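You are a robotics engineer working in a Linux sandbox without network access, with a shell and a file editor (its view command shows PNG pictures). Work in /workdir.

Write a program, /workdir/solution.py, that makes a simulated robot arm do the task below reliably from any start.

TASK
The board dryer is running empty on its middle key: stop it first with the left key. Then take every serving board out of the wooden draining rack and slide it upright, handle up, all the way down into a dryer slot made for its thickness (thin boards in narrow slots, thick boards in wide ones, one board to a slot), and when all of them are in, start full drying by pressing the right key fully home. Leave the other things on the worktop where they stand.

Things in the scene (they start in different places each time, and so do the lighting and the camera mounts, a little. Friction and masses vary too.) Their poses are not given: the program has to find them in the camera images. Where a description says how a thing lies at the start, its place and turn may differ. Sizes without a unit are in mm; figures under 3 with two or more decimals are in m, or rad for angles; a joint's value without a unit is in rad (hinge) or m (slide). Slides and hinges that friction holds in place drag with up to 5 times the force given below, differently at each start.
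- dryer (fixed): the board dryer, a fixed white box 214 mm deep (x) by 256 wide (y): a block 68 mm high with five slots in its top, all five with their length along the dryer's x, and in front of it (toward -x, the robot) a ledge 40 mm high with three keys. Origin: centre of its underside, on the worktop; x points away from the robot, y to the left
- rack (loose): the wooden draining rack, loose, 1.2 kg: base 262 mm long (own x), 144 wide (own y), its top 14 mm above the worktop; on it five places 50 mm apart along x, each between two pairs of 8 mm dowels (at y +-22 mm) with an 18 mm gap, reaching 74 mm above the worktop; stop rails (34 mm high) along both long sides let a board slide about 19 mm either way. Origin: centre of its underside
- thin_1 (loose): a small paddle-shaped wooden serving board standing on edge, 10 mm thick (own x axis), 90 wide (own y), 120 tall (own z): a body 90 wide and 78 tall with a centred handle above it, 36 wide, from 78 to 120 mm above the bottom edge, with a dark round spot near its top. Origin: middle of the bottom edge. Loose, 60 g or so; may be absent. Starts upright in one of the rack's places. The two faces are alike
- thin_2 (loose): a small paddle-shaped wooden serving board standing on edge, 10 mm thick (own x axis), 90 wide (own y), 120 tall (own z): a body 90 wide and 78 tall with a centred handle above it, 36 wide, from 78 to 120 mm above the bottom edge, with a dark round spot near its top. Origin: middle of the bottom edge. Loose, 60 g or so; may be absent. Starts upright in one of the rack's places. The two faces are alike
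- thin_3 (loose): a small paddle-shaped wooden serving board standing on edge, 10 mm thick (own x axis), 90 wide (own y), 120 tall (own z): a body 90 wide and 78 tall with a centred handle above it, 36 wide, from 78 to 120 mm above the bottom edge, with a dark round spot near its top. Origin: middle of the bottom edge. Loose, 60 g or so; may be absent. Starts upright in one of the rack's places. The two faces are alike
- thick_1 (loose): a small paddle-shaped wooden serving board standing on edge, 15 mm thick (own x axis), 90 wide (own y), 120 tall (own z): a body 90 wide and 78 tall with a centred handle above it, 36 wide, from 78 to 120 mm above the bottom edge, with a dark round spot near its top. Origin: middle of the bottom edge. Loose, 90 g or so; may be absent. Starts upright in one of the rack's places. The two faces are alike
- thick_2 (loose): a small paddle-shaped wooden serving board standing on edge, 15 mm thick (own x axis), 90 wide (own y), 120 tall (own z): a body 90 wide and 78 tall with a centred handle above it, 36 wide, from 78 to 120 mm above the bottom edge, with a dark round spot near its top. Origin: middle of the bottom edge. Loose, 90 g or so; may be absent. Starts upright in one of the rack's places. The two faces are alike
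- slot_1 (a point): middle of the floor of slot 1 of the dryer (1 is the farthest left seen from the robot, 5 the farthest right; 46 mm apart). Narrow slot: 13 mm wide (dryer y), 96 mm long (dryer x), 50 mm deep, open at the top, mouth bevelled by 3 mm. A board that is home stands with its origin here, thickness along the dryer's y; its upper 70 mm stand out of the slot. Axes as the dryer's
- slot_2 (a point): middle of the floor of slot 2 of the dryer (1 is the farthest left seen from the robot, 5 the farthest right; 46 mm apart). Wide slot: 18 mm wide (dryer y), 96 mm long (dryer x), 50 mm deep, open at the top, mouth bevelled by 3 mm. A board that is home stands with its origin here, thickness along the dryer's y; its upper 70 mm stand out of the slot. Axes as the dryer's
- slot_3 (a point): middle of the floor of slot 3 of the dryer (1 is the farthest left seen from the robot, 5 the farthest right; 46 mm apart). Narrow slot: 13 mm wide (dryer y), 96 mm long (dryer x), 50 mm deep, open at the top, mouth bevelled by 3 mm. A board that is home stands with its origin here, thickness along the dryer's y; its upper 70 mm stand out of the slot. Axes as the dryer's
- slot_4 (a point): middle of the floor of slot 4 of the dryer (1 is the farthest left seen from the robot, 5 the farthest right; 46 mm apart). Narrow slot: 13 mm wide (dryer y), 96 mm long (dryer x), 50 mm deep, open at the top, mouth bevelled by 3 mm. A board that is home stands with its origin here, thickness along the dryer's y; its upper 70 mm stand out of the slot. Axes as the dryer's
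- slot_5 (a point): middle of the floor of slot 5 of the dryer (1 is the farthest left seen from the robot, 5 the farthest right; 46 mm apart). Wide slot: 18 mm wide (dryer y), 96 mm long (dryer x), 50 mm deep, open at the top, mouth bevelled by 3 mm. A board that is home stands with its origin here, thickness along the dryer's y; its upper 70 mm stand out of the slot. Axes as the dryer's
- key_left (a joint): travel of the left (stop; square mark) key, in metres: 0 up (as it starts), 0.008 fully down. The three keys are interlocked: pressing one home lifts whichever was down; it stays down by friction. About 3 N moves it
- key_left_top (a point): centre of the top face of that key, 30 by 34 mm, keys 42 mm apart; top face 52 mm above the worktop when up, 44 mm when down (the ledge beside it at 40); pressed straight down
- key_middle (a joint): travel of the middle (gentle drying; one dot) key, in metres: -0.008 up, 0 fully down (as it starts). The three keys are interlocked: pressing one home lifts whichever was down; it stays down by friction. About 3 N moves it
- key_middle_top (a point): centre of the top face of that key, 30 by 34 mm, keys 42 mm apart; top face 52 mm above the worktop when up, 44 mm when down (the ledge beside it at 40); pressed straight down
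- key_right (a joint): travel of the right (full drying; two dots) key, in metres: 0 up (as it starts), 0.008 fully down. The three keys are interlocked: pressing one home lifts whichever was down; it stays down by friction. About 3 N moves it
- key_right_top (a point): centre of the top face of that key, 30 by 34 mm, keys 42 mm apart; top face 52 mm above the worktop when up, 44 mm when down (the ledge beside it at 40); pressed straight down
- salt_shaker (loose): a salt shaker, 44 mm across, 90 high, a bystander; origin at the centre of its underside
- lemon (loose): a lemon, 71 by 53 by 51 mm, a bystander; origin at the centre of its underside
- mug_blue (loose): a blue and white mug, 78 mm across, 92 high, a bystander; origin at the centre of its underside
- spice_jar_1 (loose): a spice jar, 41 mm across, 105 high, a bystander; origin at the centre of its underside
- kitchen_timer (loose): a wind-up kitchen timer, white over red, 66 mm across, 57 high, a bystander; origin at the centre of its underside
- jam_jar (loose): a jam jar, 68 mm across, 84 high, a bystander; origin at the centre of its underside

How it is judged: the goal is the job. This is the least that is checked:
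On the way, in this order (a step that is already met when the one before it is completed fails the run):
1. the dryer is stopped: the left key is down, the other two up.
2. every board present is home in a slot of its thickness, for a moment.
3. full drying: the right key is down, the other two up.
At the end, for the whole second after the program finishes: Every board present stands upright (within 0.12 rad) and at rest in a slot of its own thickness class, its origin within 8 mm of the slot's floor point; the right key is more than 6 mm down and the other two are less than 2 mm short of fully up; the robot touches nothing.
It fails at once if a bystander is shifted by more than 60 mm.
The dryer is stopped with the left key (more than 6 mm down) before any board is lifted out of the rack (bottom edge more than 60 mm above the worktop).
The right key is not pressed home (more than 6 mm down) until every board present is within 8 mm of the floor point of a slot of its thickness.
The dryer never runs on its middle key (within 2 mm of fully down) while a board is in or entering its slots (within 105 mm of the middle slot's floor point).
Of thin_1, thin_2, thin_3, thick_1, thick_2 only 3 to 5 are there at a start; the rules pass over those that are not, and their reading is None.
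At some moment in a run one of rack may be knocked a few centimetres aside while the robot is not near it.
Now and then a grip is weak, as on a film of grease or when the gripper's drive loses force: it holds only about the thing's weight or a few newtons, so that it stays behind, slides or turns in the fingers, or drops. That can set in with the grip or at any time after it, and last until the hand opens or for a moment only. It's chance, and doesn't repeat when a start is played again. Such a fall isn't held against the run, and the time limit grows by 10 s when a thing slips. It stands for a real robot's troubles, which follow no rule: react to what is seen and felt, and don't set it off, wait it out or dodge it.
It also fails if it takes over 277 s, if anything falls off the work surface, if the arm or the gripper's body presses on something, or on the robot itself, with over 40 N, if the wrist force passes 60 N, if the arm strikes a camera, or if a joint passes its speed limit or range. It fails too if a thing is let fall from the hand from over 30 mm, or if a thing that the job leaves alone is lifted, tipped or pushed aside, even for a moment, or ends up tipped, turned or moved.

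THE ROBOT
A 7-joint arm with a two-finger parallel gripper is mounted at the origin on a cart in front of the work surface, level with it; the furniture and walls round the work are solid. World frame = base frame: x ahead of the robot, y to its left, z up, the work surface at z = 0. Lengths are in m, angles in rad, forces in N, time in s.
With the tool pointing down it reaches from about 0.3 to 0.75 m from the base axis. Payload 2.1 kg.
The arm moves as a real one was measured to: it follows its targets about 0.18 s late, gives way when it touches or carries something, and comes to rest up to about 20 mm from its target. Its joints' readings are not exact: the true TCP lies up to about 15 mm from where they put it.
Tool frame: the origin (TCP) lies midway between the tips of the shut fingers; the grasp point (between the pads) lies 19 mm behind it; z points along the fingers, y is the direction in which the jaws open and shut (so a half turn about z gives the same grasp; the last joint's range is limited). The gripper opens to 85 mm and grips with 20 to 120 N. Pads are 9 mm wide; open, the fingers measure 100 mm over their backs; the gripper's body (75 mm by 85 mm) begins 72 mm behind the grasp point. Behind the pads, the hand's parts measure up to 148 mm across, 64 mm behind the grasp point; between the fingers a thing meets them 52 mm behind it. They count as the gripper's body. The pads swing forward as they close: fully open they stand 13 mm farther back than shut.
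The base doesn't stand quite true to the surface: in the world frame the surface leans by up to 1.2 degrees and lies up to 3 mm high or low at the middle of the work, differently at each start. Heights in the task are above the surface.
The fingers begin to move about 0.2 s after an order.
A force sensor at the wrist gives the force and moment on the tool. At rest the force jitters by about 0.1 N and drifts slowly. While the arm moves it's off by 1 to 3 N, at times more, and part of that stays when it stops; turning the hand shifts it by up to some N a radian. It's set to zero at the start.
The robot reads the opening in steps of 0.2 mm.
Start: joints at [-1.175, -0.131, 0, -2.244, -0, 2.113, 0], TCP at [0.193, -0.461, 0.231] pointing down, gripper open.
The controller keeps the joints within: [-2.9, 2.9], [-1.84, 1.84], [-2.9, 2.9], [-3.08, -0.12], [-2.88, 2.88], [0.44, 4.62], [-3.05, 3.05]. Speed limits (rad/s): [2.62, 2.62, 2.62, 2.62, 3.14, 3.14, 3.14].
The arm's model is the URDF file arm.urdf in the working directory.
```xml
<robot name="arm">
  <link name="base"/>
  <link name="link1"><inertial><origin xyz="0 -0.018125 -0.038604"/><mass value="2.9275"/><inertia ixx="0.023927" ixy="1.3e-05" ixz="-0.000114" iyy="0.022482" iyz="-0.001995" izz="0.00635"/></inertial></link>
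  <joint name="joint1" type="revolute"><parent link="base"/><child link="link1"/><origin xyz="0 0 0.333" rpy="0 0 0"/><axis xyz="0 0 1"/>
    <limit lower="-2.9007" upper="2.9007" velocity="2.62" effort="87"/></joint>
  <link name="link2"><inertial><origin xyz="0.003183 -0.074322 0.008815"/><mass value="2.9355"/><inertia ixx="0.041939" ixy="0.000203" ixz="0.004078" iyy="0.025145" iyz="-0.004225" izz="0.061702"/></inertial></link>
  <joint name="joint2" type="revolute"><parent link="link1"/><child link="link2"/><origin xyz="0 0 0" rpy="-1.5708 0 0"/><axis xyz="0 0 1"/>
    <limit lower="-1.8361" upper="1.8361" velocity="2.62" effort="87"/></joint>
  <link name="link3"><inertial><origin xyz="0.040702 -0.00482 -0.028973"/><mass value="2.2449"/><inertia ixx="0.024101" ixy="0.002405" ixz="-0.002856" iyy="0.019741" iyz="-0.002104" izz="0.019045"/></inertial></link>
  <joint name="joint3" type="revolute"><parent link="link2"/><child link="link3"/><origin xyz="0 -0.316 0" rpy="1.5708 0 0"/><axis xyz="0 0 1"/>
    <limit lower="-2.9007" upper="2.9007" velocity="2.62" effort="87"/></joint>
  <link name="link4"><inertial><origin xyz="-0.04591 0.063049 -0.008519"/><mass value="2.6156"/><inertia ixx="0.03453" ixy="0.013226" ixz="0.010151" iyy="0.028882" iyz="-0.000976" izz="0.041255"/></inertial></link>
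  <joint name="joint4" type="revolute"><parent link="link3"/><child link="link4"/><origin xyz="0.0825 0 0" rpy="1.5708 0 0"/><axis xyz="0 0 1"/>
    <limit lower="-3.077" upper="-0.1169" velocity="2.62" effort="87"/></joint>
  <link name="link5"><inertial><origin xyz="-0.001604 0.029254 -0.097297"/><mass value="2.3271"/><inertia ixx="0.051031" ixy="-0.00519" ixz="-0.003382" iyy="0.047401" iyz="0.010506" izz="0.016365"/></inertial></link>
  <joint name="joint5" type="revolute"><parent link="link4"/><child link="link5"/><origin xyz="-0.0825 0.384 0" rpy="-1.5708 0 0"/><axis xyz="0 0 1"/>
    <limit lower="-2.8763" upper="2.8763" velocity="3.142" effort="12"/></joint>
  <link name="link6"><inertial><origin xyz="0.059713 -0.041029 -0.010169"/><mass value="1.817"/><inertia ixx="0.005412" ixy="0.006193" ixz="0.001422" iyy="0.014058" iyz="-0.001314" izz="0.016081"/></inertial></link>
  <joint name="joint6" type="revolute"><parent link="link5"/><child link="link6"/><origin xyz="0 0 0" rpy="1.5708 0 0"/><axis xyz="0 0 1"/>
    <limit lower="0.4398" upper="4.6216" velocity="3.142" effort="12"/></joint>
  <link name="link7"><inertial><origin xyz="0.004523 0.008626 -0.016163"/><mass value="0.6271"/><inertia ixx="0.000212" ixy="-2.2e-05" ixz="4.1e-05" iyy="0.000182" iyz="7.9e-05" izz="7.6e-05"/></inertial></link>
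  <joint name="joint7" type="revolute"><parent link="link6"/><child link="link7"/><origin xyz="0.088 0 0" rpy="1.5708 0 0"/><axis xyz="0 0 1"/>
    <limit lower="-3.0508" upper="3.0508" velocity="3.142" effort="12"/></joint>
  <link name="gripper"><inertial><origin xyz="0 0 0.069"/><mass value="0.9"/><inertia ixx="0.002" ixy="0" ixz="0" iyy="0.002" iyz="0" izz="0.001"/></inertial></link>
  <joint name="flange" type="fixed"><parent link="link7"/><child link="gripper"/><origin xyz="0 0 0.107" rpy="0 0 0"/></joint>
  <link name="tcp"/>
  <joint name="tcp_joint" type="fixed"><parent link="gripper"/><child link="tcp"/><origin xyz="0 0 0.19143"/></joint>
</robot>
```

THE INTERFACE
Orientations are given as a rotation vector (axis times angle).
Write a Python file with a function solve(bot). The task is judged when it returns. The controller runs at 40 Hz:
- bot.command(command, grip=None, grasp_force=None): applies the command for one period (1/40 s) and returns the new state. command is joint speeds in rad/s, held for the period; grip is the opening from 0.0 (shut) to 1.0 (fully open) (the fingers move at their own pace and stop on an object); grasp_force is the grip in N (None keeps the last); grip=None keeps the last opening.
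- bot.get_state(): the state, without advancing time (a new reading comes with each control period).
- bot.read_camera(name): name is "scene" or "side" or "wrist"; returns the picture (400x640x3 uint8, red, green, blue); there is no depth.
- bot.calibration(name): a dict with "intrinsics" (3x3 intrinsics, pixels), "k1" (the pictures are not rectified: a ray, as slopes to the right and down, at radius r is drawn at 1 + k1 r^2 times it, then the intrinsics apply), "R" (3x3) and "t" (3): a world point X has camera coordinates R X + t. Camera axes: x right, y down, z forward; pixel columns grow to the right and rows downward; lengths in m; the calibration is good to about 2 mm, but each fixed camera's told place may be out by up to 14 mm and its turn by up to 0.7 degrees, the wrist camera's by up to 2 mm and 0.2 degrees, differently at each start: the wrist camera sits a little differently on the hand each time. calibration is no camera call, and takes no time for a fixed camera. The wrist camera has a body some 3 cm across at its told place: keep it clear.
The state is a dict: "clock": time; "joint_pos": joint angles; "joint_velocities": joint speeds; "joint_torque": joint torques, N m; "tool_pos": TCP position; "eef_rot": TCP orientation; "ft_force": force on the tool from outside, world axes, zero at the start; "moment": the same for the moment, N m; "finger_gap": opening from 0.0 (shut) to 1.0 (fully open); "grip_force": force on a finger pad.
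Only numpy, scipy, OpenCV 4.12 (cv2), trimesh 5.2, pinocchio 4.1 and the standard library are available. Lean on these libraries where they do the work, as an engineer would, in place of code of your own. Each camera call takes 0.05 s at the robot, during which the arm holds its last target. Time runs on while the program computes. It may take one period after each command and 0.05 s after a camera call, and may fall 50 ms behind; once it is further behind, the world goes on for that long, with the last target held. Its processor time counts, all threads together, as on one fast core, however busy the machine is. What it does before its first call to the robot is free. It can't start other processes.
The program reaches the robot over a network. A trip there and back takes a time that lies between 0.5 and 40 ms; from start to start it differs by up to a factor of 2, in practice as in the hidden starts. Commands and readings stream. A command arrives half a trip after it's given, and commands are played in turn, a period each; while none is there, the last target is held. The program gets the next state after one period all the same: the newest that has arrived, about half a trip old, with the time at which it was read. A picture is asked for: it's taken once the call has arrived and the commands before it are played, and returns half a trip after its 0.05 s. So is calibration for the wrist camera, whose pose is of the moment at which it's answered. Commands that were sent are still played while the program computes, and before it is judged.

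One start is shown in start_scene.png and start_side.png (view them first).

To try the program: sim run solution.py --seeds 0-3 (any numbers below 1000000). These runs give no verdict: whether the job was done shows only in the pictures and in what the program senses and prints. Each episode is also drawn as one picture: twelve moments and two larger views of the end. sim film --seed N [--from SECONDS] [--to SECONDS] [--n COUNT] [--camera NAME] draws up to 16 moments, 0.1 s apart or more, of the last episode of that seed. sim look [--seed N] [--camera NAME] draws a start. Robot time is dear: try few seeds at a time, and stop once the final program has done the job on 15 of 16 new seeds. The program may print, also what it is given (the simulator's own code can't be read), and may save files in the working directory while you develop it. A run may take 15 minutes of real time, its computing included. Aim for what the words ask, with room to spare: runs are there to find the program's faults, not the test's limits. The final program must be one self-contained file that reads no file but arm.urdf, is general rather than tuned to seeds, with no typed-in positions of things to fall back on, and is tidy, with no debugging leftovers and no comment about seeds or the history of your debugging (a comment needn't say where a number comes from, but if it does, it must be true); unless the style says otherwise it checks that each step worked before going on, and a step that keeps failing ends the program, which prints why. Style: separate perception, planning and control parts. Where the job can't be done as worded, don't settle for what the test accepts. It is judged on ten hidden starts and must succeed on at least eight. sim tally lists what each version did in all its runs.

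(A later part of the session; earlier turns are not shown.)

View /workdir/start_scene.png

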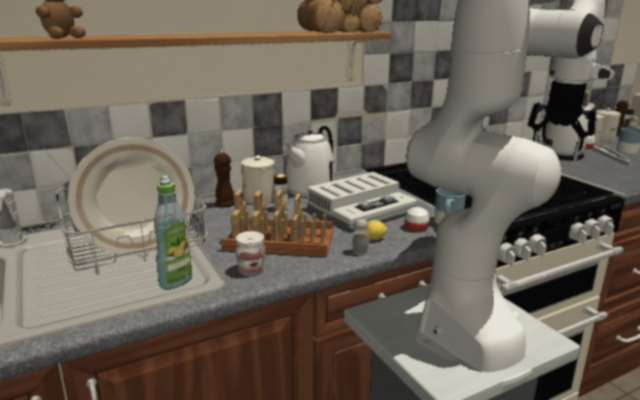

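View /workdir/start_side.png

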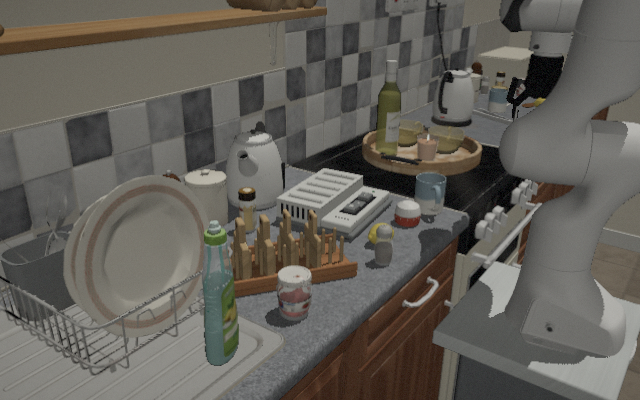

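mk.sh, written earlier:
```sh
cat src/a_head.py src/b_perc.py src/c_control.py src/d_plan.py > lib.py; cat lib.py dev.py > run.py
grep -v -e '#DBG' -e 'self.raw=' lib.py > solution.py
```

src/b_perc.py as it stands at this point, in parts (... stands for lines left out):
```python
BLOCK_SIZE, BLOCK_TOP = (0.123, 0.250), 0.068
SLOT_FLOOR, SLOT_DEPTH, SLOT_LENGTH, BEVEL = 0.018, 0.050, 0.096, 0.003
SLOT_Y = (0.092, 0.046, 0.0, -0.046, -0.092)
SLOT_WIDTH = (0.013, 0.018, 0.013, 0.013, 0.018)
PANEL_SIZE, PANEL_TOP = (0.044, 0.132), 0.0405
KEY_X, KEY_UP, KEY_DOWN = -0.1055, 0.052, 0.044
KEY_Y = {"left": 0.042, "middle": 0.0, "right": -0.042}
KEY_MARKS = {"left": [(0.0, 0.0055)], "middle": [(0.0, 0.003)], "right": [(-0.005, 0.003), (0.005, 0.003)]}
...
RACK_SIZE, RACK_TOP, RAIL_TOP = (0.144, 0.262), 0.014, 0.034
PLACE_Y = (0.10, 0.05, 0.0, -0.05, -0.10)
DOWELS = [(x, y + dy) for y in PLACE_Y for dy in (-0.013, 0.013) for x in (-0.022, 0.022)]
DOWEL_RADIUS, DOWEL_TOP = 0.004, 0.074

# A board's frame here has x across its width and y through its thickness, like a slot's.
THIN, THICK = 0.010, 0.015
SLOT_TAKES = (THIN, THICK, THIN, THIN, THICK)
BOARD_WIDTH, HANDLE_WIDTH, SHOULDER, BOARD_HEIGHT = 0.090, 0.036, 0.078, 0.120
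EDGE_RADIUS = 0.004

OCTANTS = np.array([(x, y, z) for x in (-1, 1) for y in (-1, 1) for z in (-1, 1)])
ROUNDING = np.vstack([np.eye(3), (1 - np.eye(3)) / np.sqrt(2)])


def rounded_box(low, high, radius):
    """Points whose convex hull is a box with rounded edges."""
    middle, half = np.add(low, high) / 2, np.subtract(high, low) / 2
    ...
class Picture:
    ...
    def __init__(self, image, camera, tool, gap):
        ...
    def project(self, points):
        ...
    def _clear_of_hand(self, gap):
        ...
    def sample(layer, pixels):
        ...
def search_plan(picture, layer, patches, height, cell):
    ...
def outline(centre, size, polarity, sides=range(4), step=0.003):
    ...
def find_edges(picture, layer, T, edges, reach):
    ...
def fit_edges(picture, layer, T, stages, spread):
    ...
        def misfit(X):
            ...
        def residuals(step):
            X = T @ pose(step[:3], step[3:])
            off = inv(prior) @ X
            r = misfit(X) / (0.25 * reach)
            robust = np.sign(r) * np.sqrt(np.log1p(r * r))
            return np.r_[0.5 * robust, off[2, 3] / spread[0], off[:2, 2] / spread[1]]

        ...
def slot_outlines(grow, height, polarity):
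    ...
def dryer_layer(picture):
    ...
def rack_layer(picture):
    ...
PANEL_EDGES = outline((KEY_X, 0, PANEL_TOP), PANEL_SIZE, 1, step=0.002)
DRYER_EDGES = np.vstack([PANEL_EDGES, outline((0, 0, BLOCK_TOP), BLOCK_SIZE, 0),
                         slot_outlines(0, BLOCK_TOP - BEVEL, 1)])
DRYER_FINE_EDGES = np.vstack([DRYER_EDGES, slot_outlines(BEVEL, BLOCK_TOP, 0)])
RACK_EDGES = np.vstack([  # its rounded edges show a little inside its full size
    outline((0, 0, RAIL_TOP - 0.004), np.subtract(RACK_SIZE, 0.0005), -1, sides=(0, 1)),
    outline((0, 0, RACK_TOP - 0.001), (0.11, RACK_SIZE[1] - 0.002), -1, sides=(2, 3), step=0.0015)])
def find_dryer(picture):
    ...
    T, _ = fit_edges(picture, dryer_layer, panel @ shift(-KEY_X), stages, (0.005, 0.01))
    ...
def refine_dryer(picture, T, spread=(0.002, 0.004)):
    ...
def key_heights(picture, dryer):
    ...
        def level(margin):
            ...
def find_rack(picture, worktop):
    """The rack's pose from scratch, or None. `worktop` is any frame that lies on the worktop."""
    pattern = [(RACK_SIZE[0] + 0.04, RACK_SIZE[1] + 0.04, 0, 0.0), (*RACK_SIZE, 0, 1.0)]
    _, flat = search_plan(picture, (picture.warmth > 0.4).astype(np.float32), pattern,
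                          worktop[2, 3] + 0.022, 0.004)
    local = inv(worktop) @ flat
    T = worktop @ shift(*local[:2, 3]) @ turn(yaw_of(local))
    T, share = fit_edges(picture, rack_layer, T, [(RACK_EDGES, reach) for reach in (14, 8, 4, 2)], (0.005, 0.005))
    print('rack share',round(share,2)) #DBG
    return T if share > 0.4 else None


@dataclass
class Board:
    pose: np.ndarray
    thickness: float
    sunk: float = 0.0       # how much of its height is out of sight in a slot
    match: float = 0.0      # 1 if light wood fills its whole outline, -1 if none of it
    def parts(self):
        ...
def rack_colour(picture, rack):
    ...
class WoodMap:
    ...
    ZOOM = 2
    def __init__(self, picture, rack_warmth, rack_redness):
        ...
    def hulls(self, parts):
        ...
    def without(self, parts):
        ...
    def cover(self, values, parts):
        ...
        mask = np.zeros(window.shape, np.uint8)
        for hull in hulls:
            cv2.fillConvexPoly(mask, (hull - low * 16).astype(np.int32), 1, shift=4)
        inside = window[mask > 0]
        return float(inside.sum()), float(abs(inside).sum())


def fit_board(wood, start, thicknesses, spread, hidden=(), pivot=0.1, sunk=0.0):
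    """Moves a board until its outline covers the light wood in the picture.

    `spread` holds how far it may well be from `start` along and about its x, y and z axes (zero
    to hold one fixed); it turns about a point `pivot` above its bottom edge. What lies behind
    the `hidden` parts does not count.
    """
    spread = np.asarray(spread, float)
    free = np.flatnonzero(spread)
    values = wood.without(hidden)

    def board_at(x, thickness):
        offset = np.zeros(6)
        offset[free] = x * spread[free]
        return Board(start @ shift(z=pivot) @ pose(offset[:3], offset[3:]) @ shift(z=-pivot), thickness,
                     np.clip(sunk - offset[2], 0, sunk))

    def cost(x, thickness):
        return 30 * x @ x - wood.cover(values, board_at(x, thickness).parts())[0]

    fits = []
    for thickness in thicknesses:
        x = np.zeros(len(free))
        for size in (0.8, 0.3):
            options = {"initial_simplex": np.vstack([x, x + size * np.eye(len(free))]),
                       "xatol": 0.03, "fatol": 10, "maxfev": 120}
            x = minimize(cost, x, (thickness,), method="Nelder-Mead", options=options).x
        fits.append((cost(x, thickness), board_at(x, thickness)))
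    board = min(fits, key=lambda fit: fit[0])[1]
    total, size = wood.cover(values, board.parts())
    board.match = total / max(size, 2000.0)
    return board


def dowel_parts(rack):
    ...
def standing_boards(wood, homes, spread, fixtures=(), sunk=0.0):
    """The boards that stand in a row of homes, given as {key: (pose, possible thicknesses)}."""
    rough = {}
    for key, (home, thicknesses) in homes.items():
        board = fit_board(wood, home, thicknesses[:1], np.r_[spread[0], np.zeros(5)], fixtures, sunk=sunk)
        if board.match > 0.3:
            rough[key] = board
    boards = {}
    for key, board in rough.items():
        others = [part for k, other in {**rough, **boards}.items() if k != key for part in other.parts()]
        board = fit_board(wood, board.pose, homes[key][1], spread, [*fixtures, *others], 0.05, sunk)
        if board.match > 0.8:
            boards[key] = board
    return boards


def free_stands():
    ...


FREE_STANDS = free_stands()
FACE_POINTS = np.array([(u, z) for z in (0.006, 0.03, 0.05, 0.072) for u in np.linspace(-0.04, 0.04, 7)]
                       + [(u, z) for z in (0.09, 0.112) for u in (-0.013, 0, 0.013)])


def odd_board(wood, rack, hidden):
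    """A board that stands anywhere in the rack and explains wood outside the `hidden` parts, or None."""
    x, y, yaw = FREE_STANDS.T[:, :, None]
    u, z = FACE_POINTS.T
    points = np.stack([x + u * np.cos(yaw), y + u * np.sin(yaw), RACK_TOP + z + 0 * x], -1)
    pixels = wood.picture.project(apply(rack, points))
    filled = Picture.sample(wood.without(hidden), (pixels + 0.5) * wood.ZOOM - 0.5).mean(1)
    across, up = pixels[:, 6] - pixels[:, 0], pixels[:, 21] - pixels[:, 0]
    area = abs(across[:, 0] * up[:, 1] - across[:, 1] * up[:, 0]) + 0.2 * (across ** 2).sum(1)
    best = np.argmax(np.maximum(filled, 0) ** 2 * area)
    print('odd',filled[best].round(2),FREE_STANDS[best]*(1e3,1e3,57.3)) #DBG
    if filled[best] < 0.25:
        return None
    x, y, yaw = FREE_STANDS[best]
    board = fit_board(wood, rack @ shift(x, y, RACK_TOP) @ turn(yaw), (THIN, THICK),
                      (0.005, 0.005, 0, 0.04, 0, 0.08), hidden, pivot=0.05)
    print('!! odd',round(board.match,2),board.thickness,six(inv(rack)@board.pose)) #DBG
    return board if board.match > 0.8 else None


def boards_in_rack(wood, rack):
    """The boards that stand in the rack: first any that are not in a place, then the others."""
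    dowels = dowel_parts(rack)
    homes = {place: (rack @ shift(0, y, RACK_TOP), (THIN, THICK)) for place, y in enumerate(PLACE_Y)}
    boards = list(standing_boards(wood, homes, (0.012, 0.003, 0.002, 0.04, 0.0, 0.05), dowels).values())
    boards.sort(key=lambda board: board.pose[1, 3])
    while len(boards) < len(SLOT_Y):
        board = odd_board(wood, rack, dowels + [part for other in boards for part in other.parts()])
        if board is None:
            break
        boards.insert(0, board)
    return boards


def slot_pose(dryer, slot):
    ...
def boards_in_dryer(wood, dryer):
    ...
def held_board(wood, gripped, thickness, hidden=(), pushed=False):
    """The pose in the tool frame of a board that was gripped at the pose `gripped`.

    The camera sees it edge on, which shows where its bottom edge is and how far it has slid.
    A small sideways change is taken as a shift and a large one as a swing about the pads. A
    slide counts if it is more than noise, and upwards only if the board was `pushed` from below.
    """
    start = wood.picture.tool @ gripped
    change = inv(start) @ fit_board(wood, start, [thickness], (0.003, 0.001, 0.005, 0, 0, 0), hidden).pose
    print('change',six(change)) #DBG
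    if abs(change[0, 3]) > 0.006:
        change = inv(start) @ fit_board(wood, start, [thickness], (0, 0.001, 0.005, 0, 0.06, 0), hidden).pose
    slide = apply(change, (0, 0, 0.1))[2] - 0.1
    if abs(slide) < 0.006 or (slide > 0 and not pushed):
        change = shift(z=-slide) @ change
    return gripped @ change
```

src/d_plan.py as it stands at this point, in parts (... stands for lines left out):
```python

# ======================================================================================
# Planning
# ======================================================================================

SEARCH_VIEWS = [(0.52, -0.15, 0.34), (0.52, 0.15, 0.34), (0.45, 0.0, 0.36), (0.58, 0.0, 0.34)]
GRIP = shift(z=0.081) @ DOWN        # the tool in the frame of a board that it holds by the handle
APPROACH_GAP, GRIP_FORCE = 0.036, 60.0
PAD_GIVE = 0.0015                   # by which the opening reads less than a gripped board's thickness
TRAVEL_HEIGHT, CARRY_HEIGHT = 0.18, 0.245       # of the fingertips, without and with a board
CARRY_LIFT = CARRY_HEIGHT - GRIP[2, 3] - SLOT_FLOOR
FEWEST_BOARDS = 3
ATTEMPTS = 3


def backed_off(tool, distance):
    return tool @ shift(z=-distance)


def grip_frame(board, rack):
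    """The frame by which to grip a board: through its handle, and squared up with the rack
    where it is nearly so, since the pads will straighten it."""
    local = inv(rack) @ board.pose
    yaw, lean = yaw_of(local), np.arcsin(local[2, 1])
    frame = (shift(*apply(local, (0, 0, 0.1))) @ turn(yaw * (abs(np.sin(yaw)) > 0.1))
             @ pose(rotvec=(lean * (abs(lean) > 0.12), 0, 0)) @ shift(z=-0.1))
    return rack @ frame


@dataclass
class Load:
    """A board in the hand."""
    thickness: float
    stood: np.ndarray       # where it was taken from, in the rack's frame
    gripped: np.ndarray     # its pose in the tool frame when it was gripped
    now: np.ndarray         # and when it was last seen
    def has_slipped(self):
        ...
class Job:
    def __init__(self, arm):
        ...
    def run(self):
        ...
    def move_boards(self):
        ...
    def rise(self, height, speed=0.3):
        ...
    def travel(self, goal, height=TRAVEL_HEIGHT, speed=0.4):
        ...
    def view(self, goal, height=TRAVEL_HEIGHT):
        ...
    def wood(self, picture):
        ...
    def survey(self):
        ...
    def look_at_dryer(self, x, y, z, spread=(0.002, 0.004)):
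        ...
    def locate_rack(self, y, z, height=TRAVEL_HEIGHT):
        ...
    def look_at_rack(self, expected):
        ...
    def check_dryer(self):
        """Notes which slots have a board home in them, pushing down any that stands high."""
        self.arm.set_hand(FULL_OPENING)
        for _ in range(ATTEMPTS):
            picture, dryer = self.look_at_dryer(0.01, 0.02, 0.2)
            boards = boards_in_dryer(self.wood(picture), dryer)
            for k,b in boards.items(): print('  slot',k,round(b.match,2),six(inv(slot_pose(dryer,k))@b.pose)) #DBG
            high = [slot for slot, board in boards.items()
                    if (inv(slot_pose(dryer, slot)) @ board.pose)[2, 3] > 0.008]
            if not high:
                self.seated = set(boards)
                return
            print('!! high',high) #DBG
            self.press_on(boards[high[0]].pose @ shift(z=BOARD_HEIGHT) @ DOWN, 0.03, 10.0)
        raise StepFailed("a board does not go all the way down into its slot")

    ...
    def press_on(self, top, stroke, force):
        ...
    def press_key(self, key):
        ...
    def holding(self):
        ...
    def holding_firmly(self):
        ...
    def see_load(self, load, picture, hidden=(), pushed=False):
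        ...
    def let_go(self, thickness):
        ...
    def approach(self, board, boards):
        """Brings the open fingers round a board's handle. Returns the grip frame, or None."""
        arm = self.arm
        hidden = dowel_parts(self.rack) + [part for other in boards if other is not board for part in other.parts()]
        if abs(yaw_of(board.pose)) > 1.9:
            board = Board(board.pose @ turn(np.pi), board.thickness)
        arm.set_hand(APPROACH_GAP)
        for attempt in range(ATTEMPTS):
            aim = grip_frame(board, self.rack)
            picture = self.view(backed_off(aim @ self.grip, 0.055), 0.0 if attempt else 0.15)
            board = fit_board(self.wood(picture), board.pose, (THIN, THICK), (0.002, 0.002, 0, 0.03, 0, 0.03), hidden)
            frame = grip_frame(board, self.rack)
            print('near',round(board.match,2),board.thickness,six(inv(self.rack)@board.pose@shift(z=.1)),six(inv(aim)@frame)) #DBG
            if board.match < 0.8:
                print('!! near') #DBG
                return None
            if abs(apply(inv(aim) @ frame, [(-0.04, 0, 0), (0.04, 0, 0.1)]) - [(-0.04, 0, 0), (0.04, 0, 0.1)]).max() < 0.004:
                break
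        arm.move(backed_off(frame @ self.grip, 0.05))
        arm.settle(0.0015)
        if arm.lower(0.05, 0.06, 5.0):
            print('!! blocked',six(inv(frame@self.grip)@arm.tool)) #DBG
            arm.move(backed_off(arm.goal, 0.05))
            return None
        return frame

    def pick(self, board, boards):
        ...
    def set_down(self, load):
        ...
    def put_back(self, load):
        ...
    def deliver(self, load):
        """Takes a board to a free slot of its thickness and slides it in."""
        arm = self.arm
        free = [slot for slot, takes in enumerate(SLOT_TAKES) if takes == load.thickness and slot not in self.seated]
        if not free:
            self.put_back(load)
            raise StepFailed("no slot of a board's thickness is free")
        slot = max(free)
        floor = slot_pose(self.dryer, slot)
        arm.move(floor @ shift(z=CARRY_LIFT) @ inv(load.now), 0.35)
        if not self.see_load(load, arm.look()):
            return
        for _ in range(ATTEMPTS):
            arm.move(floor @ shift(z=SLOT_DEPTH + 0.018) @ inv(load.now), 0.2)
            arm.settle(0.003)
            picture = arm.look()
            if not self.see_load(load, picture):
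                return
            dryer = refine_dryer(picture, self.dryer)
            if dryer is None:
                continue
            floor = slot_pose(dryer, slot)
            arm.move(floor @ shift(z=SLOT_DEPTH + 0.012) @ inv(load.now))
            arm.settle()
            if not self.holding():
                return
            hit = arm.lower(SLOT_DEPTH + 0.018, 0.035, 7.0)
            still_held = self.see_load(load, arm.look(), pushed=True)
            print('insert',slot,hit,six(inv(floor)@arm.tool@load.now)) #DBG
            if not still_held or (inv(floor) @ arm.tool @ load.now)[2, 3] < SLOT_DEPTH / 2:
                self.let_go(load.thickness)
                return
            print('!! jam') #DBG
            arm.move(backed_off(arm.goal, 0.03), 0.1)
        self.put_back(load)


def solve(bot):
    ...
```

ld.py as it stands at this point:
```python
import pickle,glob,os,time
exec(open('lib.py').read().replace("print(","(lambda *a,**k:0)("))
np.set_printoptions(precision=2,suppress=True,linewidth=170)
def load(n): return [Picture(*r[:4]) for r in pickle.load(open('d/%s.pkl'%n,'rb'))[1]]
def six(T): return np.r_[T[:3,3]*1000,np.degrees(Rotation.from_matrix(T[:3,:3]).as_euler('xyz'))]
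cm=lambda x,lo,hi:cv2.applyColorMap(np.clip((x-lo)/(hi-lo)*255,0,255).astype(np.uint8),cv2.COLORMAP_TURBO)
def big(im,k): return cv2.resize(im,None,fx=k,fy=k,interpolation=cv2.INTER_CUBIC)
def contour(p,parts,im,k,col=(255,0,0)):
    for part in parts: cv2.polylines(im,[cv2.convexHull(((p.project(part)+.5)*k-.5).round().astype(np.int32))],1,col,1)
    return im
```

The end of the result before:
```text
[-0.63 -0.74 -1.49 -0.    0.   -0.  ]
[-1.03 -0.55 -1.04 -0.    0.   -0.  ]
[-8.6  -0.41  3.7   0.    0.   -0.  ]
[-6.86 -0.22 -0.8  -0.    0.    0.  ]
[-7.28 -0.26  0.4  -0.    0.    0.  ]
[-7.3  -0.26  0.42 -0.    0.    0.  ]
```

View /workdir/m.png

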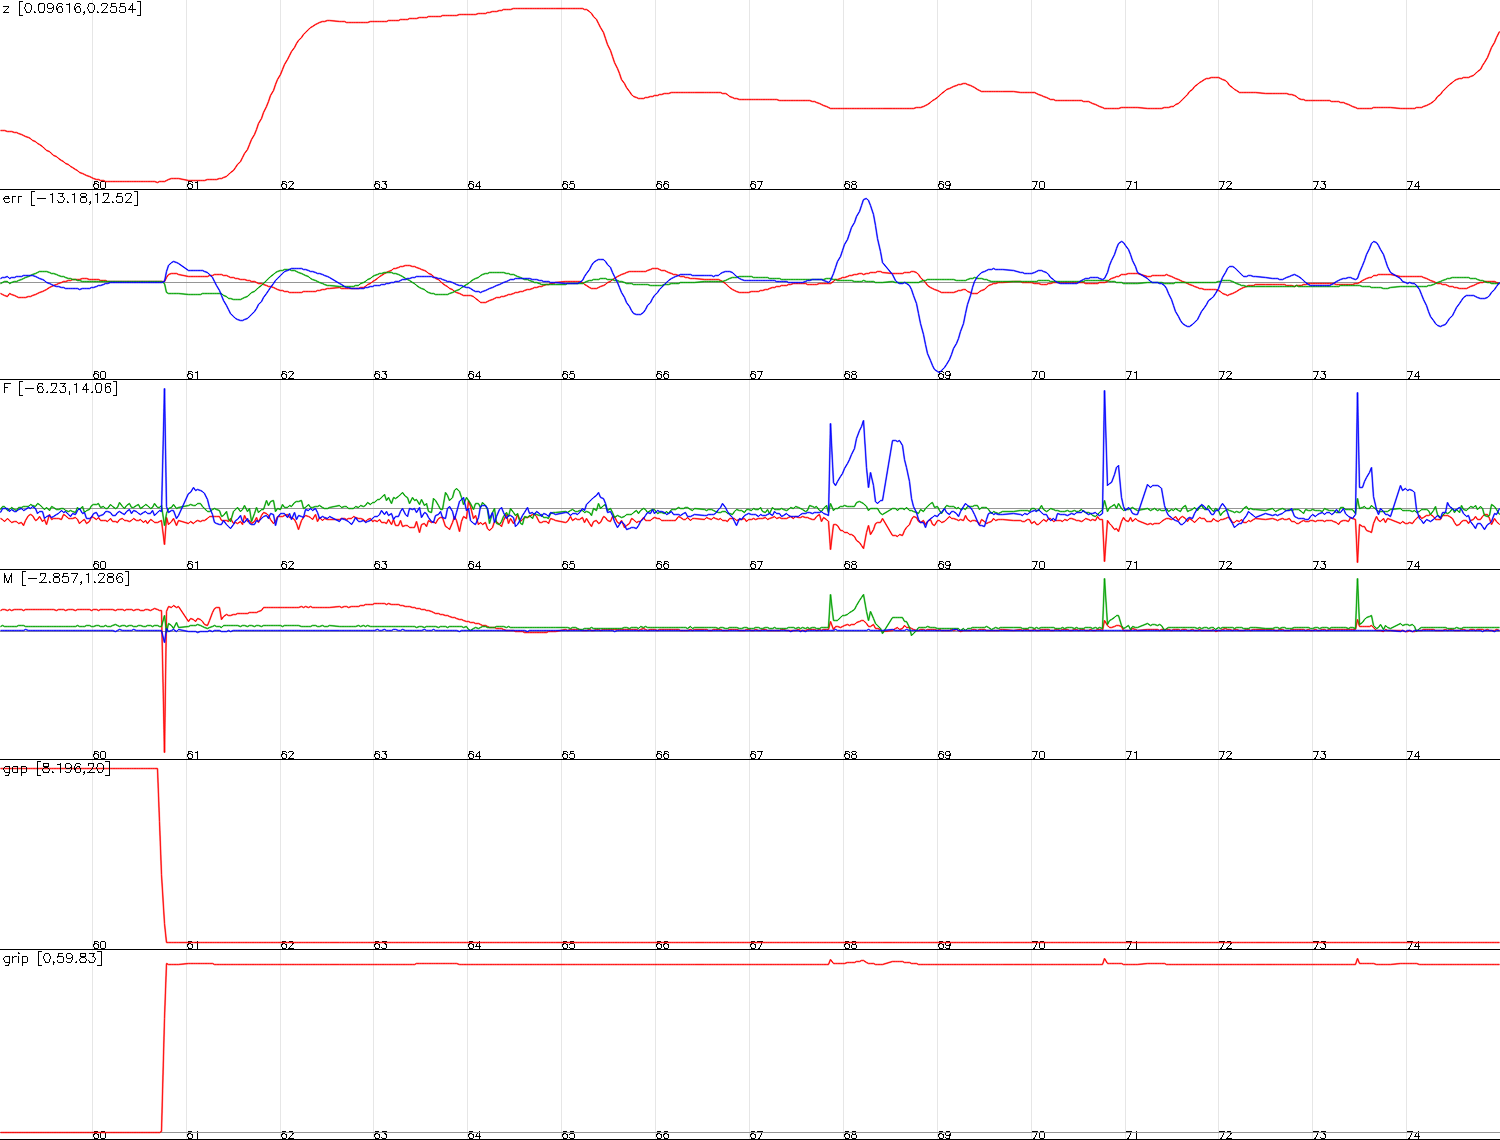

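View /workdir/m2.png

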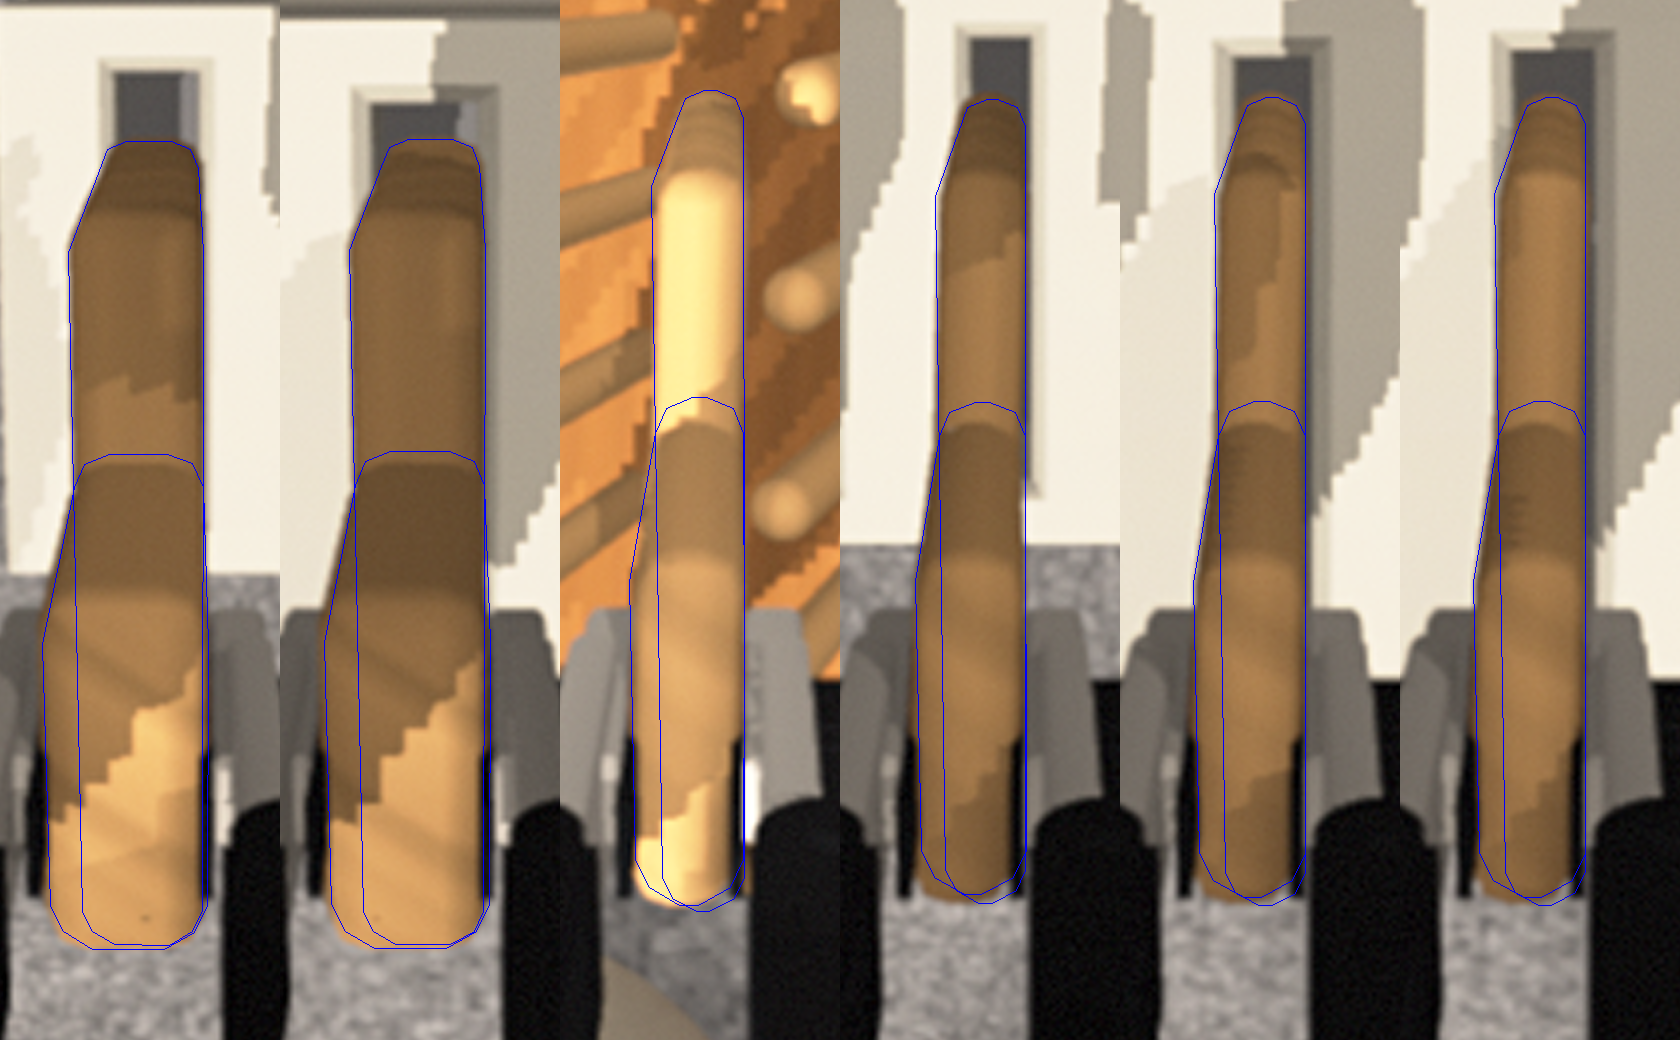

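```bash
cd /workdir; python - <<'E'
s=open('src/b_perc.py').read()
def rep(a,b):
    global s
    assert a in s,a
    s=s.replace(a,b)
rep("off[2, 3] / spread[0], off[:2, 2] / spread[1]]","off[:2, 3] / 0.01, off[2, 3] / spread[0], off[:2, 2] / spread[1]]")
a=s.index("    T = worktop @ shift(*local");b=s.index("@dataclass")
s=s[:a]+'''    return refine_rack(picture, worktop @ shift(*local[:2, 3]) @ turn(yaw_of(local)), (0.005, 0.005))


def refine_rack(picture, T, spread=(0.002, 0.003)):
    """The rack's pose near T, or None."""
    T, share = fit_edges(picture, rack_layer, T, [(RACK_EDGES, reach) for reach in (14, 8, 4, 2)], spread)
    print('rack share',round(share,2)) #DBG
    return T if share > 0.4 else None


'''+s[b:]
rep("    match: float = 0.0 ","    cover: float = 0.0      # how much light wood it explains in the picture it was fitted to\n    match: float = 0.0 ")
a=s.index("def fit_board");b=s.index("    def cost(x")
s=s[:a]+'''def fit_board(wood, start, thicknesses, spread, hidden=(), pivot=None, sunk=0.0):
    """Moves a board until its outline covers the light wood in the picture.

    `spread` holds how far it may well be from `start`, along and about the axes of the frame
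    `pivot` (zero to hold one fixed); by default that is its own frame, at the handle. What lies
    behind the `hidden` parts does not count.
    """
    spread = np.asarray(spread, float)
    free = np.flatnonzero(spread)
    pivot = start @ shift(z=GRIP_HEIGHT) if pivot is None else pivot
    from_pivot = inv(pivot) @ start
    values = wood.without(hidden)

    def board_at(x, thickness):
        offset = np.zeros(6)
        offset[free] = x * spread[free]
        moved = pose(offset[:3], (0, 0, offset[5])) @ pose(rotvec=(offset[3], offset[4], 0))
        return Board(pivot @ moved @ from_pivot, thickness, np.clip(sunk - offset[2], 0, sunk))

'''+s[b:]
rep('''    total, size = wood.cover(values, board.parts())
    board.match = total / max(size, 2000.0)
''','''    board.cover, size = wood.cover(values, board.parts())
    board.match = board.cover / max(size, 2000.0)
''')
rep("EDGE_RADIUS = 0.004\n","EDGE_RADIUS = 0.004\nGRIP_HEIGHT = 0.100         # where the pads take hold of the handle\n")
rep("*others], 0.05, sunk)","*others],\n                          board.pose @ shift(z=0.05), sunk)")
a=s.index("def odd_board");b=s.index("def boards_in_rack")
s=s[:a]+'''def level_frame(T, rack, height):
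    """A frame at `height` up a board, with the board's yaw but level with the rack."""
    local = inv(rack) @ T
    return rack @ shift(*apply(local, (0, 0, height))) @ turn(yaw_of(local))


def odd_board(wood, rack, hidden):
    """A board that stands or leans anywhere in the rack and explains wood outside `hidden`, or None."""
    values = wood.without(hidden)
    x, y, yaw = FREE_STANDS.T[:, :, None]
    cos, sin = np.cos(yaw), np.sin(yaw)
    u, z = FACE_POINTS.T
    starts = []
    for lean in (0.0, -0.35, 0.35):
        v = -z * np.sin(lean)
        points = np.stack([x + u * cos - v * sin, y + u * sin + v * cos, RACK_TOP + z * np.cos(lean) + 0 * x], -1)
        pixels = wood.picture.project(apply(rack, points))
        filled = Picture.sample(values, (pixels + 0.5) * wood.ZOOM - 0.5).mean(1)
        across, up = pixels[:, 6] - pixels[:, 0], pixels[:, 21] - pixels[:, 0]
        area = abs(across[:, 0] * up[:, 1] - across[:, 1] * up[:, 0]) + 0.2 * (across ** 2).sum(1)
        score = np.where(filled > 0.25, filled ** 2 * area, 0.0)
        if not starts and not score.any():
            return None
        for _ in range(2):
            if score.any():
                stand = FREE_STANDS[np.argmax(score)]
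                starts.append(rack @ shift(*stand[:2], RACK_TOP) @ turn(stand[2]) @ pose(rotvec=(lean, 0, 0)))
                score[abs(np.sin(FREE_STANDS[:, 2] - stand[2])) < 0.4] = 0
    fits = [fit_board(wood, start, (THIN, THICK), (0.005, 0.005, 0, 0.05, 0, 0.08), hidden,
                      level_frame(start, rack, 0.02)) for start in starts]
    for board in fits: print('odd',round(board.match,2),round(board.cover),board.thickness,six(inv(rack)@board.pose)) #DBG
    board = max(fits, key=lambda fit: fit.cover)
    print('!! odd',round(board.match,2),board.thickness,six(inv(rack)@board.pose)) #DBG
    return board if board.match > 0.8 else None


'''+s[b:]
rep("apply(change, (0, 0, 0.1))[2] - 0.1","apply(change, (0, 0, GRIP_HEIGHT))[2] - GRIP_HEIGHT")
open('src/b_perc.py','w').write(s)

s=open('src/d_plan.py').read()
a=s.index("    local = inv(rack) @ board.pose");b=s.index("@dataclass")
s=s[:a]+'''    local = inv(rack) @ board.pose
    yaw, lean = yaw_of(local), np.arcsin(local[2, 1])
    if abs(np.sin(yaw)) < 0.1:
        yaw = np.pi * round(yaw / np.pi)
    if abs(lean) < 0.12:
        lean = 0.0
    return (rack @ shift(*apply(local, (0, 0, GRIP_HEIGHT))) @ turn(yaw) @ pose(rotvec=(lean, 0, 0))
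            @ shift(z=-GRIP_HEIGHT))


'''+s[b:]
a=s.index("        hidden = dowel_parts(self.rack) + [part for other");b=s.index("        arm.move(backed_off(frame @ self.grip, 0.05))")
s=s[:a]+'''        others = [other for other in boards if other is not board]
        if abs(yaw_of(board.pose)) > 1.9:
            board = Board(board.pose @ turn(np.pi), board.thickness)
        arm.set_hand(APPROACH_GAP)
        picture = self.view(backed_off(grip_frame(board, self.rack) @ self.grip, 0.055), 0.15)

        # The joints' errors differ from one posture to the next, so the rack is placed anew from here.
        rack = refine_rack(picture, self.rack)
        if rack is None:
            print('!! near rack') #DBG
            rack = self.rack
        moved = rack @ inv(self.rack)
        hidden = dowel_parts(rack) + [apply(moved, part) for other in others for part in other.parts()]
        start = moved @ board.pose
        board = fit_board(self.wood(picture), start, (THIN, THICK), (0.002, 0.0015, 0, 0.02, 0, 0.02), hidden,
                          level_frame(start, rack, 0.05))
        print('near',round(board.match,2),board.thickness,six(inv(self.rack)@rack),six(inv(start@shift(z=.1))@board.pose@shift(z=.1))) #DBG
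        if board.match < 0.8:
            print('!! near') #DBG
            return None
        self.rack = rack
        frame = grip_frame(board, rack)
'''+s[b:]
rep("        for _ in range(ATTEMPTS):\n            arm.move(floor @ shift(z=SLOT_DEPTH + 0.018)","        for dx, dy in SLOT_AIMS:\n            arm.move(floor @ shift(z=SLOT_DEPTH + 0.018)")
rep("shift(z=SLOT_DEPTH + 0.012)","shift(dx, dy, SLOT_DEPTH + 0.012)")
rep("FEWEST_BOARDS = 3\n","# Where to aim in a slot, try after try. The soft arm creeps about 1 mm outwards on the way down.\nSLOT_AIMS = [(-0.001, 0), (-0.004, 0), (0.002, 0), (-0.001, 0.0025), (-0.001, -0.0025)]\nFEWEST_BOARDS = 3\n")
rep("GRIP = shift(z=0.081) @ DOWN        # the tool in the frame of a board that it holds by the handle","GRIP = shift(z=GRIP_HEIGHT - 0.019) @ DOWN      # the tool in the frame of a board that it holds")
open('src/d_plan.py','w').write(s)
E
sh mk.sh; cat > t10.py <<'E'
exec(open('ld.py').read().replace('.replace("print(","(lambda *a,**k:0)(")','.replace("print(\'dryer","(lambda *a,**k:0)(\'dryer")'))
P=load('r8966378');D=find_dryer(P[0]);o=[]
for i,j in ((5,7),(20,22),(21,23)):
    R=find_rack(P[i],D);c=rack_colour(P[i],R);t=time.time();B=boards_in_rack(WoodMap(P[i],*c),R);print(time.time()-t)
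    R2=refine_rack(P[j],R);print(six(inv(R)@R2));st=R2@inv(R)@B[0].pose
    b=fit_board(WoodMap(P[j],*c),st,(THIN,THICK),(0.002, 0.0015, 0, 0.02, 0, 0.02),dowel_parts(R2),level_frame(st,R2,.05));print(b.match,b.thickness,six(inv(R2)@b.pose))
    o.append(np.hstack([contour(P[i],B[0].parts(),big(P[i].image[:,:,::-1],2),2)[60:600,300:1000],contour(P[j],list(b.parts())+dowel_parts(R2),big(P[j].image[:,:,::-1],2),2)[60:600,300:1000]]))
cv2.imwrite('m.png',np.vstack(o))
E
python t10.py; grep -h "  slot" d/r79*.txt d/r789*.txt | awk '{$1=$1};1' | tail -20
```

View /workdir/m.png

```text
rack share 0.83
odd 0.94 24440 0.015 [-11.61 -61.35  15.48  22.15   0.    89.91]
odd 0.7 10558 0.01 [ 10.42 -71.94  14.01   1.98   0.    23.01]
odd 0.94 24485 0.015 [-11.87 -62.03  14.34 -22.7   -0.   -89.26]
odd 0.93 24428 0.015 [-11.96 -62.19  14.34 -22.75   0.   -88.82]
odd 0.93 24496 0.015 [-11.92 -61.54  14.36  22.84   0.    89.63]
odd 0.79 19198 0.015 [ 24.48 -42.37  14.41  23.21   0.   -34.02]
!! odd 0.93 0.015 [-11.92 -61.54  14.36  22.84   0.    89.63]
1.5424902439117432
rack share 0.78
[ 2.53  4.16  5.07 -0.07  0.07  0.15]
0.9896721663699156 0.01 [-14.84 -63.34  15.1   24.94   0.    89.75]
rack share 0.82
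odd 0.69 10757 0.01 [ 10.03 -73.14  14.02   2.59   0.    23.26]
odd 0.93 24610 0.015 [-11.76 -63.49  15.5   22.36   0.    89.83]
odd 0.94 24690 0.015 [-12.03 -63.77  14.33 -22.68  -0.   -89.91]
odd 0.94 24664 0.015 [-11.85 -64.    14.33 -22.65   0.   -89.42]
odd 0.94 24666 0.015 [-11.71 -63.96  14.34  22.74   0.    90.04]
odd 0.79 19534 0.015 [ 24.84 -43.36  14.49  23.8    0.   -34.28]
!! odd 0.94 0.015 [-12.03 -63.77  14.33 -22.68  -0.   -89.91]
1.3859212398529053
rack share 0.82
[ 2.72  4.11  5.   -0.04  0.07  0.21]
0.9838685485179806 0.01 [-14.67 -65.21  15.12 -24.91   0.   -90.39]
rack share 0.81
odd 0.95 25941 0.015 [-11.66 -63.48  15.45  21.95   0.    89.67]
odd 0.95 25934 0.015 [-11.69 -63.67  15.45 -21.96   0.   -89.79]
odd 0.95 25952 0.015 [-11.59 -63.79  14.28 -22.29   0.   -89.99]
odd 0.95 25885 0.015 [-11.74 -64.    14.3  -22.46   0.   -89.49]
odd 0.94 25909 0.015 [-11.8  -63.47  14.31  22.47   0.    89.39]
odd 0.75 20252 0.015 [ 28.29 -35.49  16.01  32.97   0.   -28.28]
!! odd 0.95 0.015 [-11.59 -63.79  14.28 -22.29   0.   -89.99]
1.484971523284912
rack share 0.81
[ 1.52  3.58  3.8  -0.03  0.03  0.26]
0.9959535933536502 0.01 [-14.48 -65.22  15.16 -24.82   0.   -90.38]
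55.3 #20 slot 3 0.99 [-0.94 1.52 -0.86 0.92 0.81 -0.19]
55.3 #20 slot 4 0.97 [-0.37 1.34 3.04 0.39 0.33 -0.2 ]
72.2 #28 slot 2 0.98 [-0.73 1.41 3.28 0.79 0.47 -0.47]
72.2 #28 slot 3 0.99 [-0.66 1.59 -1.16 1.03 0.67 -0.12]
72.2 #28 slot 4 0.97 [-0.9 1.53 2.54 0.64 0.76 -0.23]
89.8 #36 slot 1 0.99 [-0.94 -1. 2.09 0.13 0.72 -0.09]
89.8 #36 slot 2 0.98 [-0.48 1.33 3.58 0.79 0.11 -0.26]
89.8 #36 slot 3 0.99 [-0.59 1.39 0.46 0.72 0.46 -0.47]
89.8 #36 slot 4 0.97 [-0.13 1.37 2.85 0.45 0.23 -0.11]
106.8 #44 slot 0 1.0 [ 0.16 -1.05 -1.53 -0.08 0.82 0.02]
106.8 #44 slot 1 0.99 [-0.82 -1.06 1.92 0.02 0.78 -0.09]
106.8 #44 slot 2 0.99 [-0.71 1.1 3.33 0.58 0.34 -0.28]
106.8 #44 slot 3 0.99 [-0.14 1.62 -0.82 0.95 0.27 -0.21]
106.8 #44 slot 4 0.97 [-1.16 1.44 2.52 0.47 0.9 -0.39]
34.2 #11 slot 3 0.94 [-0.09 1.36 3.39 0.57 0.4 -0.53]
52.6 #19 slot 3 0.94 [-0.04 1.59 2.88 0.7 0.57 -0.5 ]
52.6 #19 slot 4 0.94 [ 0.53 1.05 2.92 0.07 0.51 -0.21]
72.2 #29 slot 2 0.97 [-0.69 2.07 4.3 1.22 1.01 -0.35]
72.2 #29 slot 3 0.94 [ 0.02 1.46 3.47 0.64 0.35 -0.56]
72.2 #29 slot 4 0.94 [ 0.58 0.87 3.06 -0.03 0.39 -0.2 ]
```

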